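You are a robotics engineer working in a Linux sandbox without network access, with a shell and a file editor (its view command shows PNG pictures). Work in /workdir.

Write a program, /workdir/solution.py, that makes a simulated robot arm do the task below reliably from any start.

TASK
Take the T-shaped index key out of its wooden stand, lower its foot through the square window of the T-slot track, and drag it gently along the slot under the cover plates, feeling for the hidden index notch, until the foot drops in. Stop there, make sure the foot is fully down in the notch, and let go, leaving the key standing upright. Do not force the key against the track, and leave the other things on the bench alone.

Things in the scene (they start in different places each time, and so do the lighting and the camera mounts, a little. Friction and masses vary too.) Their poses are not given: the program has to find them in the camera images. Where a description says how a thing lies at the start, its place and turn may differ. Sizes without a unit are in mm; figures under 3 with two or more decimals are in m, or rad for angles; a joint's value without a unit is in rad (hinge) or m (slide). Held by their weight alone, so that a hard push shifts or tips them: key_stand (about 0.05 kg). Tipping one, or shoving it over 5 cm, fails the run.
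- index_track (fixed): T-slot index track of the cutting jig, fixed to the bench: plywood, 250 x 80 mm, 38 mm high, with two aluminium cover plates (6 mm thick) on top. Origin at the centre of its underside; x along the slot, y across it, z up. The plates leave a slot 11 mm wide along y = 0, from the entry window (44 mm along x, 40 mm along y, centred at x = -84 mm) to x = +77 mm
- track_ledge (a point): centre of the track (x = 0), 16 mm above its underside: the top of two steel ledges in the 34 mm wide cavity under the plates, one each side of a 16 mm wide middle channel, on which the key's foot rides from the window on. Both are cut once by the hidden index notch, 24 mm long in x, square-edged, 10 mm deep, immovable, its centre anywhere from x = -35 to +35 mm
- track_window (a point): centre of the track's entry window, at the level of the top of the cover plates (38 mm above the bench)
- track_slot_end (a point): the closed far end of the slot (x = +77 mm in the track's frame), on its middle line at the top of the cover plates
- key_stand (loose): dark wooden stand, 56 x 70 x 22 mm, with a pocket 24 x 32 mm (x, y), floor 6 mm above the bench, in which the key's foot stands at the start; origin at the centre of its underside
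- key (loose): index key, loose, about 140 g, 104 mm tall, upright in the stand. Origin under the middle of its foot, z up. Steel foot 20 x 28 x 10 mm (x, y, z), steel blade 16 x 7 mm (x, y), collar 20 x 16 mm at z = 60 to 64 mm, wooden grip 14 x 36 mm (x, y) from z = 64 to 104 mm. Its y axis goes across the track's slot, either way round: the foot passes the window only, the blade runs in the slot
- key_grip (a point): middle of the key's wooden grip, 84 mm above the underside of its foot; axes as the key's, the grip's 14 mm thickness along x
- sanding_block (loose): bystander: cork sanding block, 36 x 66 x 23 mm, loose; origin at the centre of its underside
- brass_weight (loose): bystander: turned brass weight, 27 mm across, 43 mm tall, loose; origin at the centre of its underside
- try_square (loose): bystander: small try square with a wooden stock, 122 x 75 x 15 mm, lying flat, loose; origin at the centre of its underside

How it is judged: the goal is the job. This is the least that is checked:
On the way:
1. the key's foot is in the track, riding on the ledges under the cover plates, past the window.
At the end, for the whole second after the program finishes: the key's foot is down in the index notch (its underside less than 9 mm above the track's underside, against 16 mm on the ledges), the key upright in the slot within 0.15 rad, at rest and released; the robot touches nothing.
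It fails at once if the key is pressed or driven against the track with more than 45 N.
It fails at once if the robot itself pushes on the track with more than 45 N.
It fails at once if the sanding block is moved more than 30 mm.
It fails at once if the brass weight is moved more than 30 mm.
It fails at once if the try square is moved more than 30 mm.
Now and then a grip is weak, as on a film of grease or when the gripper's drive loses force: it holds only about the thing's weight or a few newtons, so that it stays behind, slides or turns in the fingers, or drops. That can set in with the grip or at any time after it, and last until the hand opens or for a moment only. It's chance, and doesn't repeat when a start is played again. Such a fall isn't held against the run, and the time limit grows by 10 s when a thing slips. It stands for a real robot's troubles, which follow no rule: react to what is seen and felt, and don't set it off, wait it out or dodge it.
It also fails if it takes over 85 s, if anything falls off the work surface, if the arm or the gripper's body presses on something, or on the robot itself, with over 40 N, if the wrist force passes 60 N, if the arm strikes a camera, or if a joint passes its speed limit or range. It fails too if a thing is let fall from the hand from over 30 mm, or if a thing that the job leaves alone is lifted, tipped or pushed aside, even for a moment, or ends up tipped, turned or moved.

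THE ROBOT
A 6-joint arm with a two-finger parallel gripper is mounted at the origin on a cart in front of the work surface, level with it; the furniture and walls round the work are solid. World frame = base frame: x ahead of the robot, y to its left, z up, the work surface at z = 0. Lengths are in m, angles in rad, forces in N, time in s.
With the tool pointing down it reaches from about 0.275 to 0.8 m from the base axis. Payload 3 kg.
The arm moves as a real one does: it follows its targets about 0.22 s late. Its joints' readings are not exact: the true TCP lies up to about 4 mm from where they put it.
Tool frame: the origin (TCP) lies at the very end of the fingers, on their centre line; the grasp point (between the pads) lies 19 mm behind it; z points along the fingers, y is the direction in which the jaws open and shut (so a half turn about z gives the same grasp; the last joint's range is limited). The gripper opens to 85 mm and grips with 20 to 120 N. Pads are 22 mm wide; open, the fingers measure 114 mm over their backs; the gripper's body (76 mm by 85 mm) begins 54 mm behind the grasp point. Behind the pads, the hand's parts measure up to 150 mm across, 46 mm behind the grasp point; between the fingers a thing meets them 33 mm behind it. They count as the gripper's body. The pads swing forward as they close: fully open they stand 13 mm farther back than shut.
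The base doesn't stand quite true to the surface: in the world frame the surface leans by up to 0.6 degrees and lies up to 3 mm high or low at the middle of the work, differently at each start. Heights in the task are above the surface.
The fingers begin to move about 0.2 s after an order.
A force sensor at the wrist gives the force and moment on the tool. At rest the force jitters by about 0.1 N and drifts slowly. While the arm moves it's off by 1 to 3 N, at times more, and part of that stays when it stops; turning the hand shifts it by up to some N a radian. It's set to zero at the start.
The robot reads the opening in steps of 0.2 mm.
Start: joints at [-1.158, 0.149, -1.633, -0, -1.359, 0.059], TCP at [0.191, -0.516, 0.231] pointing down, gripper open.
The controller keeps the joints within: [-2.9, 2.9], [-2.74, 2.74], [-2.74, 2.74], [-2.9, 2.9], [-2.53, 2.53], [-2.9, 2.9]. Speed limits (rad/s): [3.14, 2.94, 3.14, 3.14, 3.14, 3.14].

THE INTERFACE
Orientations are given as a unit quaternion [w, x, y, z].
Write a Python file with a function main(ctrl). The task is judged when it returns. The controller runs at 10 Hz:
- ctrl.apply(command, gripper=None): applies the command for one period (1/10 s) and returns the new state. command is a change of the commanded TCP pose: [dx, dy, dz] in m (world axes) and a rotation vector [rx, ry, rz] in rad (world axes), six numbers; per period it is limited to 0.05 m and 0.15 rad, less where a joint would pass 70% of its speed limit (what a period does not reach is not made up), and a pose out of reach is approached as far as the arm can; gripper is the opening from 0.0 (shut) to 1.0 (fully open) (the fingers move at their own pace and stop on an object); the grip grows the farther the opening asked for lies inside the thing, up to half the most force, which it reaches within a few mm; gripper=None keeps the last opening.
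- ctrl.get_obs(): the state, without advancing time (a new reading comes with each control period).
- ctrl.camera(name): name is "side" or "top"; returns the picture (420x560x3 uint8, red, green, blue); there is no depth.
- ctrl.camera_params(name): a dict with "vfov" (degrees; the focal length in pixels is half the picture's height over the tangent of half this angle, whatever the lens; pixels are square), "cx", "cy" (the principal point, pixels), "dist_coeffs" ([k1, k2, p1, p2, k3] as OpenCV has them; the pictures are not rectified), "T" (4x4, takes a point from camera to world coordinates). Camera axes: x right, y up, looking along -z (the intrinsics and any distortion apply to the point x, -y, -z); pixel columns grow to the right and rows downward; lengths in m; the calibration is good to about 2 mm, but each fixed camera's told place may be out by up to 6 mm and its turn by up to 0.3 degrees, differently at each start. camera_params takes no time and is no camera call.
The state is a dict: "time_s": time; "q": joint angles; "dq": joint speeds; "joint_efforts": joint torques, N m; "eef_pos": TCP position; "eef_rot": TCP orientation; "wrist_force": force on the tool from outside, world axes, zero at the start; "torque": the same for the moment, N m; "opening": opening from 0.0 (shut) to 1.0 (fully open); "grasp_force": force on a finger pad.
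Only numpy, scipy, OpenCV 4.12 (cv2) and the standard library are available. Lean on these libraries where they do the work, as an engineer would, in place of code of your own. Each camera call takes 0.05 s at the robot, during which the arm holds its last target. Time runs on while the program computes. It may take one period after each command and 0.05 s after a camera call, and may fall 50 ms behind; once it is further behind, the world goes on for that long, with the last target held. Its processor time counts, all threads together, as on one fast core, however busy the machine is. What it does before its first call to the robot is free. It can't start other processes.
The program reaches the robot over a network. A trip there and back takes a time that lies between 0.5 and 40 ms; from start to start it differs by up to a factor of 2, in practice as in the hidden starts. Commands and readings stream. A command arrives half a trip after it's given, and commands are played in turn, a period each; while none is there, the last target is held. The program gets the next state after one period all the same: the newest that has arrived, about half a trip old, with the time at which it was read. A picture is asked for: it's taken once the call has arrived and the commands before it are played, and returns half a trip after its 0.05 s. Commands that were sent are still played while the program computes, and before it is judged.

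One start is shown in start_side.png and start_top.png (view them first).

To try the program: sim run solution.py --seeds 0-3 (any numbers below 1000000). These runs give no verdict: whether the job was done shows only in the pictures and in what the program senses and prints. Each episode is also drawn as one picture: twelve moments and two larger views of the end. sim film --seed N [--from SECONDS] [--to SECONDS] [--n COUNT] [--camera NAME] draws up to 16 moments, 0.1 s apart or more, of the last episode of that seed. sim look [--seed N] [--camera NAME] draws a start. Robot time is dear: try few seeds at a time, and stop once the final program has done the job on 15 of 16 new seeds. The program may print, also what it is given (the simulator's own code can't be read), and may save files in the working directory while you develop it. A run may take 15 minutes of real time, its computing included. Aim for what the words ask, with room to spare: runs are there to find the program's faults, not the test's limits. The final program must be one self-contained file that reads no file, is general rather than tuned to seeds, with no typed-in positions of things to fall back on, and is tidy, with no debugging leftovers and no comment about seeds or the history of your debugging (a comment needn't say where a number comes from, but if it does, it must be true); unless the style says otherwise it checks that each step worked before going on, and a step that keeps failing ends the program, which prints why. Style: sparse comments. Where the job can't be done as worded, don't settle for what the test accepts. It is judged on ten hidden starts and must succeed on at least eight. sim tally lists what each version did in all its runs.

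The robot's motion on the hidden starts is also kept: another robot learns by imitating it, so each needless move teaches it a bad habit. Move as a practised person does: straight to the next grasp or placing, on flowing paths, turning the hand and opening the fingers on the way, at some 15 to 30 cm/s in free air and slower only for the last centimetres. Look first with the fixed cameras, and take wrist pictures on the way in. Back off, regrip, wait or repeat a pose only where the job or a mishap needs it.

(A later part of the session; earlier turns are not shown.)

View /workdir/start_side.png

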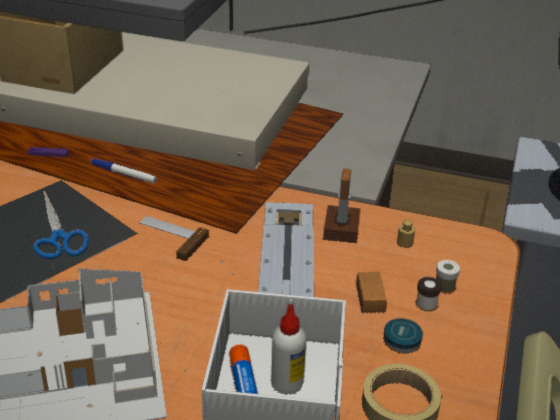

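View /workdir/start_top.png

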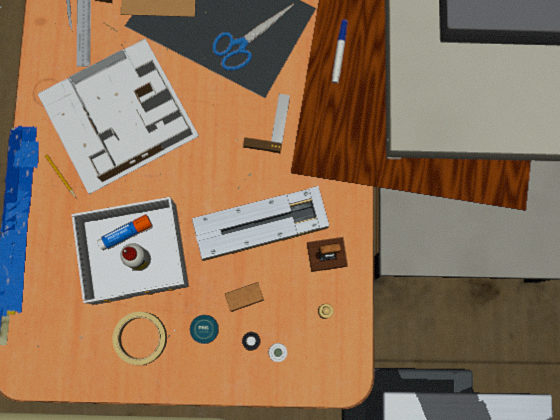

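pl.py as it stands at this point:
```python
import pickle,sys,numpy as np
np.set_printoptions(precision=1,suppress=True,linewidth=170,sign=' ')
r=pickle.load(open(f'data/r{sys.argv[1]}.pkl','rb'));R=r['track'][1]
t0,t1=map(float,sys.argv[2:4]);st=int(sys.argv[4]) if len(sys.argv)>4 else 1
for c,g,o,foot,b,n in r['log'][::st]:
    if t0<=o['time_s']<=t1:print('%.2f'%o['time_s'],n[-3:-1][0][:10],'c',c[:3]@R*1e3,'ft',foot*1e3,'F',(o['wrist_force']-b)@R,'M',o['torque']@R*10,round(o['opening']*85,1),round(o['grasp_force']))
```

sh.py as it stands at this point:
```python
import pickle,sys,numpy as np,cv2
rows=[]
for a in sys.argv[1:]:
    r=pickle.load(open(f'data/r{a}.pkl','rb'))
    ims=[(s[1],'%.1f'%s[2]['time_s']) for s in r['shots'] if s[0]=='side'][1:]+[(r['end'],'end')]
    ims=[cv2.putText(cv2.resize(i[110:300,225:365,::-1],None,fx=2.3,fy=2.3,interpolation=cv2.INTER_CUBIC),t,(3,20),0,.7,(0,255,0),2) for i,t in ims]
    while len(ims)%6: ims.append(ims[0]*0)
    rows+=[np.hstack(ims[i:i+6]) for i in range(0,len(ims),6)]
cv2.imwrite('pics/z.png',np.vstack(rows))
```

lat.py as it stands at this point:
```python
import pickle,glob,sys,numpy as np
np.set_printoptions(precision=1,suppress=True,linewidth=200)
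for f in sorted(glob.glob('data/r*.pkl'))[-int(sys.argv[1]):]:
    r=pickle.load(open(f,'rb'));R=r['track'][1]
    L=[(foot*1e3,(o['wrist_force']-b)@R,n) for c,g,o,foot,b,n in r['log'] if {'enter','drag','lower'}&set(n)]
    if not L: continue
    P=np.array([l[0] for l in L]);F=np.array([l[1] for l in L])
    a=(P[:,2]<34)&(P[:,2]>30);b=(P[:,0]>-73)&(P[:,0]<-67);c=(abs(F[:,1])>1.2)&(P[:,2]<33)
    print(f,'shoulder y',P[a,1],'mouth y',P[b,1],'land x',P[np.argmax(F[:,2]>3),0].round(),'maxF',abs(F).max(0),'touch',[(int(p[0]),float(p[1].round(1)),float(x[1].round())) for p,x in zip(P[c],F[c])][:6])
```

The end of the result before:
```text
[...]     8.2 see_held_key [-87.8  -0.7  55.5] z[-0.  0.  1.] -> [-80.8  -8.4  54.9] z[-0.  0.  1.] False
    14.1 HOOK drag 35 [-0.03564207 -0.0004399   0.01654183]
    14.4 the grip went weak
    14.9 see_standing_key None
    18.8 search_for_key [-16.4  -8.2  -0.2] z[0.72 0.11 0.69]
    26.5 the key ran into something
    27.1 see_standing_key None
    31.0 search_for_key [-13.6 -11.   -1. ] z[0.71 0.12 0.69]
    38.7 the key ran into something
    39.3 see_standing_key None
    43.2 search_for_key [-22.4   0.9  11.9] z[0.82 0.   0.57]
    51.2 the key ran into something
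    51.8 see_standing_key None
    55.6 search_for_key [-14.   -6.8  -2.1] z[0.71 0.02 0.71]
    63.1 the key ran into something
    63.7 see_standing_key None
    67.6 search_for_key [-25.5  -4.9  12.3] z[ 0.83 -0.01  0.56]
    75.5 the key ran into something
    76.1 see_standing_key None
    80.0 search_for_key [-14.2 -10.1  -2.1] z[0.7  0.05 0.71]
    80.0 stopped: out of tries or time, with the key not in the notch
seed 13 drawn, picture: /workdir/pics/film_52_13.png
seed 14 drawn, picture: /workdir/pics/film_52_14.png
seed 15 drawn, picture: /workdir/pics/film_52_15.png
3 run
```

```bash
cd /workdir; python3 pl.py 219634834 13.8 15.2; python3 pl.py 219577680 12.4 21.5 2; python3 pl.py 219544574 14 21 2; python3 sh.py 219634834 219577680 219537066; python3 lat.py 5
```

View /workdir/pics/z.png

```text
13.82 steer c [ 1.  0.  0.] ft [-39.6  -0.5  16.6] F [-1.4 -0.2  6.6] M [-1.5  3.2 -0.3] 12.9 59
13.92 steer c [ 1. -0.  0.] ft [-38.6  -0.4  16.5] F [-1.   0.4  6.6] M [-1.4  3.2 -0.2] 12.9 59
14.02 steer c [ 1.  0.  0.] ft [-37.6  -0.5  16.5] F [-1.2  0.   6.5] M [-1.6  3.4 -0.2] 12.9 59
14.12 steer c [ 1. -0.  0.] ft [-36.6  -0.4  16.6] F [-1.2 -0.   6.3] M [-1.6  3.3 -0.2] 12.9 59
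14.22 steer c [ 1. -0.  0.] ft [-35.6  -0.4  16.5] F [-1.5 -0.2  6.5] M [-1.7  3.3 -0.2] 12.9 59
14.32 steer c [ 1. -0.  0.] ft [-34.6  -0.4  16.6] F [-1.5 -0.4  6.7] M [-1.8  3.5 -0.2] 12.9 59
14.42 steer c [ 1. -0.  0.] ft [-33.7  -0.4  16.5] F [-0.6  0.8  6.2] M [ 1.1  1.8 -0. ] 13.9 3
14.52 let_go c [ 0.  0.  1.] ft [-32.7  -0.3  16.3] F [-1.1 -0.   6.1] M [-0.8  2.8 -0.2] 13.9 4
14.62 let_go c [ 0.  0.  0.] ft [-31.9  -0.1  16.3] F [-0.5 -0.2  3.4] M [-0.9  1.6 -0.1] 13.9 3
14.72 let_go c [ 0.  0.  0.] ft [-31.2  -0.1  16.3] F [ 0.3 -0.   1.1] M [-0.1 -0.6  0.1] 23.6 0
14.82 let_go c [ 0.  0.  0.] ft [-31.    0.2  16.3] F [ 0.1 -0.2  1.7] M [-0.1 -0.3  0.1] 38.3 0
15.00 search_for c [-0.  -0.   2.6] ft [-30.8   0.2  16.6] F [ 0.  -0.1  1.4] M [-0.1 -0.3  0.1] 47.1 0
15.10 search_for c [-0.  -0.   7.4] ft [-30.7   0.1  16.7] F [ 0.  -0.4  1.5] M [-0.1 -0.1  0.1] 47.1 0
15.20 search_for c [-0.1 -0.  12.5] ft [-31.    0.3  16.9] F [ 0.2 -0.4  0.8] M [-0.1 -0.3 -0. ] 47.1 0
12.47 steer c [ 1.6  0.1  0. ] ft [-58.3  -0.7  15.9] F [-1.4 -0.2  8.2] M [ 1.1  3.9  0.2] 13.2 59
12.68 steer c [ 1.6  0.1  0.1] ft [-54.9  -1.   16. ] F [-1.9 -0.2  8.3] M [ 0.9  4.   0.4] 13.2 59
12.88 let_go c [ 0.  0.  1.] ft [-51.6  -0.9  15.7] F [-1.1 -0.5  6.3] M [-0.3  2.5  0.3] 13.9 3
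13.07 let_go c [ 0.  0.  0.] ft [-48.7  -0.9  15.6] F [-0.1 -0.   1.9] M [ 0.3 -0.1  0.1] 23.6 0
13.35 pick c [-0.8  0.9 -0.6] ft [-48.1  -0.   15.4] F [-0.1  0.   1.6] M [ 0.1 -0.1  0. ] 47.1 0
13.55 pick c [ 0.  0.  0.] ft [-47.7   0.3  15.8] F [-0. -0.  0.] M [-0.  -0.1  0.1] 47.1 0
13.75 pick c [ 0.   0.   0.5] ft [-47.7   0.3  15.8] F [ 0.1 -0.1 -0. ] M [ 0.1  0.   0.1] 37.4 0
13.95 pick c [ 0.   0.   0.5] ft [-47.8   0.5  15.8] F [-0.3 -1.1  4.6] M [-2.4  0.8  0. ] 13.2 59
14.15 back_up c [ 0.  0.  1.] ft [-48.6  -2.   16. ] F [ 0.7 -1.3  5.8] M [-3.4 -1.6  0.1] 13.2 59
14.35 back_up c [ 0.  0.  1.] ft [-48.9  -1.4  16. ] F [ 1.  -1.4  5.8] M [-4.  -2.5 -0. ] 13.2 59
14.55 back_up c [ 0.  0.  0.] ft [-49.7  -0.2  16.1] F [ 0.5 -1.3 -2.4] M [-1.9 -0.1  0.1] 13.2 58
14.75 back_up c [-0.2  0.  -0. ] ft [-49.8  -0.   18.7] F [ 0.2  0.2 -1.7] M [-0.1  0.   0.2] 13.2 58
14.95 back_up c [-0.8  0.  -0. ] ft [-49.5  -0.5  20.3] F [ 0.2  0.2 -1.6] M [-0.1 -0.   0.1] 13.2 58
15.15 back_up c [-1.4  0.1 -0.1] ft [-49.3  -0.8  21.1] F [ 0.2  0.2 -1.7] M [ 0.  -0.   0.1] 13.2 58
15.35 back_up c [-2.   0.1 -0.1] ft [-49.3  -1.1  22. ] F [ 0.5  0.3 -1.1] M [ 0.  -0.1  0. ] 13.2 60
15.55 back_up c [-2.   0.1 -0.1] ft [-53.7  -0.5  21.7] F [ 0.6 -0.9 -1.6] M [-3.7 -0.7  0.2] 13.2 60
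15.75 back_up c [-2.   0.1 -0.1] ft [-58.6  -0.1  21.1] F [ 0.5 -0.7 -1.9] M [-1.2 -0.1  0. ] 13.2 60
15.95 back_up c [-2.   0.1 -0.1] ft [-62.7  -0.1  20.5] F [ 0.6  0.1 -1.9] M [-0.8 -0.1  0.1] 13.2 60
16.15 back_up c [-1.4  0.1 -0.1] ft [-66.6  -0.1  20.3] F [ 0.  -0.8 -1.5] M [-1.  -0.2 -0.1] 13.2 60
16.35 back_up c [-0.8  0.  -0. ] ft [-70.2  -0.1  20.2] F [ 0.4 -0.4 -1.9] M [-1.4 -0.4  0.1] 13.2 60
16.55 back_up c [-0.2  0.  -0. ] ft [-72.7  -0.1  20.1] F [ 0.3  0.2 -1.6] M [-0.1  0.1  0.2] 13.2 60
16.75 steer c [ 0.8 -0.1 -0.3] ft [-74.3   0.4  19.9] F [ 0.2 -0.2 -1.6] M [-0.1  0.1  0.1] 13.2 60
16.95 steer c [ 1.4  0.3 -0.3] ft [-74.2  -0.2  19.9] F [ 0.4 -0.1 -1.6] M [ 0.   0.1 -0.1] 13.2 60
17.15 steer c [ 1.6 -0.  -0.3] ft [-74.2  -0.2  19.9] F [ 0.5  0.1 -1.8] M [-0.  0. -0.] 13.2 60
17.35 steer c [ 1.6 -0.2 -0.3] ft [-73.6   0.2  19.7] F [-6.5  0.2 -0.2] M [  1.6  16.4   0.4] 13.2 60
17.55 back_up c [ 0.  0.  1.] ft [-69.9  -0.3  18. ] F [ 0.3  0.1 -1.4] M [ 0.1 -0.3  0.2] 13.2 60
17.75 back_up c [ 0.  0.  1.] ft [-67.9  -0.6  17.9] F [ 0.1  0.1 -1.5] M [ 0.1 -0.1  0.1] 13.2 60
17.95 back_up c [ 0.  0.  0.] ft [-67.9  -0.6  17.9] F [ 0.2  0.5 -1.4] M [ 0.1 -0.1  0.2] 13.2 60
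18.15 back_up c [-0.4  0.  -0. ] ft [-67.8  -0.8  18.8] F [ 0.2  0.  -1.4] M [ 0.   0.1  0.2] 13.2 60
18.35 back_up c [-1.   0.1 -0.1] ft [-68.2  -0.1  18.8] F [ 0.9 -0.6 -1.8] M [-1.7  0.2  0.1] 13.2 60
18.55 back_up c [-1.6  0.2 -0.1] ft [-67.3  -0.4  21. ] F [  0.4  -0.5 -10.2] M [-1.4 -0.4 -0.1] 13.2 59
18.75 back_up c [-2.   0.2 -0.1] ft [-67.6  -0.6  22. ] F [ 0.9  0.  -5.6] M [-0.1 -1.1  0.1] 13.2 60
18.95 back_up c [-1.6  0.2 -0.1] ft [-73.    0.1  22. ] F [ 0.  -0.2 -1.9] M [ 0.1 -0.1  0. ] 13.2 61
19.15 back_up c [-1.   0.1 -0.1] ft [-78.3   1.   21.5] F [ 1.1 -1.9 -1.8] M [-5.4 -1.1  0.3] 13.2 61
19.35 back_up c [-0.4  0.  -0. ] ft [-81.4   0.9  20.7] F [ 1.2 -2.9 -1. ] M [-6.8 -1.8  0. ] 13.2 61
19.55 steer c [ 0.5  0.1 -0.3] ft [-83.3   1.   20.3] F [ 1.4 -3.  -1.3] M [-8.4 -2.2  0.1] 13.2 61
19.75 steer c [ 1.1 -0.2 -0.3] ft [-83.9   1.   20.2] F [ 0.6 -3.3 -0.7] M [-8.7 -0.1  0.2] 13.2 61
19.95 steer c [ 1.6 -0.1 -0.3] ft [-83.9   1.   20.2] F [ 0.3 -2.8 -0.6] M [-7.5  0.7  0.3] 13.2 61
20.15 steer c [ 1.6 -0.1 -0.3] ft [-83.9   1.   20.2] F [-1.1 -3.4 -0.2] M [-11.5   2.7   0.5] 13.2 61
20.35 steer c [ 1.6 -0.1 -0.3] ft [-81.    1.   18.7] F [-0.2 -1.9 -1.7] M [-4.9  1.4  0.4] 13.2 61
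20.55 steer c [ 1.6 -0.1 -0.3] ft [-75.4   0.9  17.6] F [-0.5 -1.6 -1.8] M [-3.2  0.8  0.2] 13.2 61
20.75 drag c [-3.  0.  0.] ft [-72.    0.8  16.9] F [-15.7  -0.8   1.8] M [-1.9 37.3  1.1] 13.2 61
20.95 back_up c [ 0.  0.  1.] ft [-69.6   0.4  16.6] F [-0.6 -4.5 -2.1] M [-11.3   1.5  -0.3] 13.2 61
21.15 back_up c [ 0.  0.  1.] ft [-69.5   0.3  16.7] F [-0.5 -4.4 -2.1] M [-11.2   1.5  -0.2] 13.2 61
21.35 back_up c [ 0.  0.  0.] ft [-69.5   0.3  16.7] F [ 1.1 -6.7 -3.1] M [-16.5  -2.2  -0.4] 13.2 61
14.05 pick c [-0.6  0.5 -0.7] ft [-84.3  -0.5  16.3] F [-0.1 -0.2  1.7] M [-0.1  0.1  0.1] 47.1 0
14.25 pick c [ 0.  0.  0.] ft [-84.6   0.9  15.3] F [-0.3  0.2 -0.2] M [-0.1  0.   0. ] 47.1 0
14.45 pick c [ 0.   0.   0.5] ft [-84.8   1.6  14.8] F [-0.1  0.2 -0.2] M [-0.  -0.1 -0. ] 38.8 0
14.65 pick c [ 0.   0.   0.5] ft [-84.6   1.7  14.7] F [ 0.4 -0.5  7.5] M [-1.4  0.   0. ] 13.2 60
14.85 back_up c [ 0.  0.  1.] ft [-85.4   0.   16. ] F [ 0.2 -0.4  6.4] M [-1.2 -0.3 -0.1] 13.2 60
15.05 back_up c [ 0.   0.   0.6] ft [-85.3   0.   16. ] F [ 0.3 -0.4  6.4] M [-1.2 -0.4  0.1] 13.2 60
15.25 back_up c [ 0.  0.  0.] ft [-85.3  -0.   16. ] F [ 0.1 -0.3  6.3] M [-1.2 -0.3  0. ] 13.2 60
15.45 back_up c [ 0.  0.  0.] ft [-85.4   0.2  16. ] F [ 0.2 -0.9  5.9] M [-2.5 -0.4  0.1] 13.2 59
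15.65 back_up c [ 0.  0.  0.] ft [-85.5   0.4  16. ] F [ 0.3 -1.1  5.9] M [-2.6 -0.4  0.1] 13.2 59
15.85 back_up c [ 0.  0.  0.] ft [-85.5   0.4  16. ] F [ 0.3 -1.   5.7] M [-2.6 -0.4  0. ] 13.2 59
16.05 steer c [ 0.5  0.2 -0. ] ft [-85.5   0.4  16. ] F [ 0.2 -1.   5.8] M [-2.6 -0.5  0. ] 13.2 59
16.25 steer c [ 1.1  0.  -0. ] ft [-85.4   0.4  16. ] F [ 0.3 -1.1  5.9] M [-2.5 -0.4  0.1] 13.2 59
16.45 steer c [ 1.6  0.  -0. ] ft [-85.5   0.4  16. ] F [ 0.3 -1.   5.9] M [-2.5 -0.5  0. ] 13.2 59
16.65 steer c [ 1.6 -0.   0. ] ft [-85.5   0.4  16. ] F [-0.8 -0.5  5.4] M [-1.9  2.7  0.1] 13.2 59
16.85 steer c [ 1.6 -0.3 -0. ] ft [-83.5   1.6  16. ] F [-0.8  0.   1.1] M [-1.7  1.1  0.1] 13.2 59
17.05 steer c [ 1.6  0.1 -0.2] ft [-79.7   1.9  17.3] F [-1.1  0.1 -1.1] M [-0.3 -0.1 -0. ] 13.2 58
17.25 steer c [ 1.6  0.7 -0.2] ft [-74.3  -0.8  20.9] F [-0.1  0.3 -1.4] M [-0.1  0.   0.1] 13.2 58
17.45 steer c [ 1.6 -0.1 -0.2] ft [-70.4  -0.8  21.8] F [-0.3  0.6 -1.2] M [-0.2 -0.1  0.1] 13.2 58
17.65 steer c [ 1.6 -0.4 -0.2] ft [-67.4   0.6  20.3] F [-0.2  0.6 -1.5] M [-0.3 -0.1 -0.1] 13.2 58
17.85 steer c [ 1.6  0.3 -0.2] ft [-64.1   0.   19.9] F [-0.4  0.9 -1.8] M [-0.1  0.1  0. ] 13.2 58
18.05 steer c [ 1.6 -0.  -0.2] ft [-60.9  -0.2  19.4] F [-0.2  0.4 -1.3] M [-0.1 -0.   0. ] 13.2 58
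18.25 steer c [ 1.6 -0.1 -0.2] ft [-57.8   0.1  19.1] F [-0.3  0.3 -1.2] M [-0.2  0.   0. ] 13.2 58
18.45 steer c [ 1.6  0.  -0.2] ft [-54.6   0.1  18.7] F [-0.4  0.2 -1.6] M [-0.1 -0.2  0.1] 13.2 58
18.65 steer c [ 1.6  0.  -0.2] ft [-51.4   0.   18.3] F [-0.8  0.3 -1.7] M [-0.  -0.1 -0.1] 13.2 58
18.85 steer c [ 1.6 -0.  -0.2] ft [-48.2   0.1  18. ] F [-0.2 -0.1 -1.2] M [-0.1 -0.1 -0. ] 13.2 58
19.05 steer c [ 1.   0.  -0.2] ft [-45.    0.1  17.6] F [-0.2  0.2 -1.4] M [-0. -0. -0.] 13.2 58
19.25 lower c [ 0.   0.  -0.4] ft [-42.3   0.1  17.2] F [-0.1  0.2 -1.4] M [ 0.   0.1  0. ] 13.2 58
19.45 lower c [ 0.   0.  -0.6] ft [-40.4   0.3  16.8] F [-0.1  0.1 -1.1] M [ 0.   0.   0.1] 13.2 58
19.65 lower c [ 0.   0.  -0.8] ft [-40.    0.6  16.1] F [-0.2  0.5  3.1] M [ 0.2  0.1  0. ] 13.2 59
19.85 back_up c [ 0.  0.  1.] ft [-39.9   0.4  15.7] F [-0.7  2.7 16.5] M [ 6.2  2.5 -0.1] 13.2 61
20.05 back_up c [ 0.  0.  1.] ft [-39.7  -0.1  15.7] F [-0.8  2.  10.3] M [ 4.1  2.4 -0. ] 13.2 60
20.25 back_up c [ 0.  0.  1.] ft [-39.6  -0.3  15.7] F [-0.7  1.9 10.3] M [ 4.2  2.4 -0. ] 13.2 60
20.45 back_up c [ 0.  0.  1.] ft [-39.6  -0.5  15.8] F [-0.4  0.7  1.5] M [ 0.9  0.9  0.1] 13.2 59
20.65 back_up c [ 0.   0.   0.2] ft [-39.7  -0.2  15.8] F [-0.2  0.2 -1.4] M [-0.   0.1  0.1] 13.2 58
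20.85 back_up c [ 0.  0.  0.] ft [-40.1   0.9  17. ] F [-0.2  0.4 -1.6] M [ 0. -0. -0.] 13.2 58
data/r219537066.pkl shoulder y [-0.5 -0.2 -0.2] mouth y [-0.3  0.2  0.1  0. ] land x -81.0 maxF [4.7 5.6 7.9] touch [(-72, -0.3, -3.0), (-70, 0.2, -2.0), (-30, -0.4, -1.0), (-30, 0.0, -2.0), (-30, 0.0, -3.0), (-30, 0.1, -4.0)]
data/r219544574.pkl shoulder y [-0.4 -0.8 -0.6] mouth y [-1.1 -0.8 -0.3  0.6] land x -84.0 maxF [1.8 1.6 9.2] touch [(-40, 0.8, 2.0)]
data/r219569687.pkl shoulder y [0.2 0.3 0.2] mouth y [ 0.  -0.7 -0.4  0.1  0.7  1.4] land x -55.0 maxF [1.9 0.8 8.3] touch []
data/r219577680.pkl shoulder y [-0.6  0.  -0.1] mouth y [-0.2  0.1  0.1  0.6  0.8 -2.7 -2.5 -2.3] land x -62.0 maxF [15.7  3.5  8.6] touch [(-53, -1.1, -1.0), (-83, 1.0, -3.0), (-83, 1.0, -4.0), (-83, 1.0, -3.0), (-83, 1.0, -3.0), (-83, 1.0, -3.0)]
data/r219634834.pkl shoulder y [-0.2  0.2] mouth y [-0.8 -0.7 -0.5] land x -60.0 maxF [1.8 1.3 8. ] touch []
```

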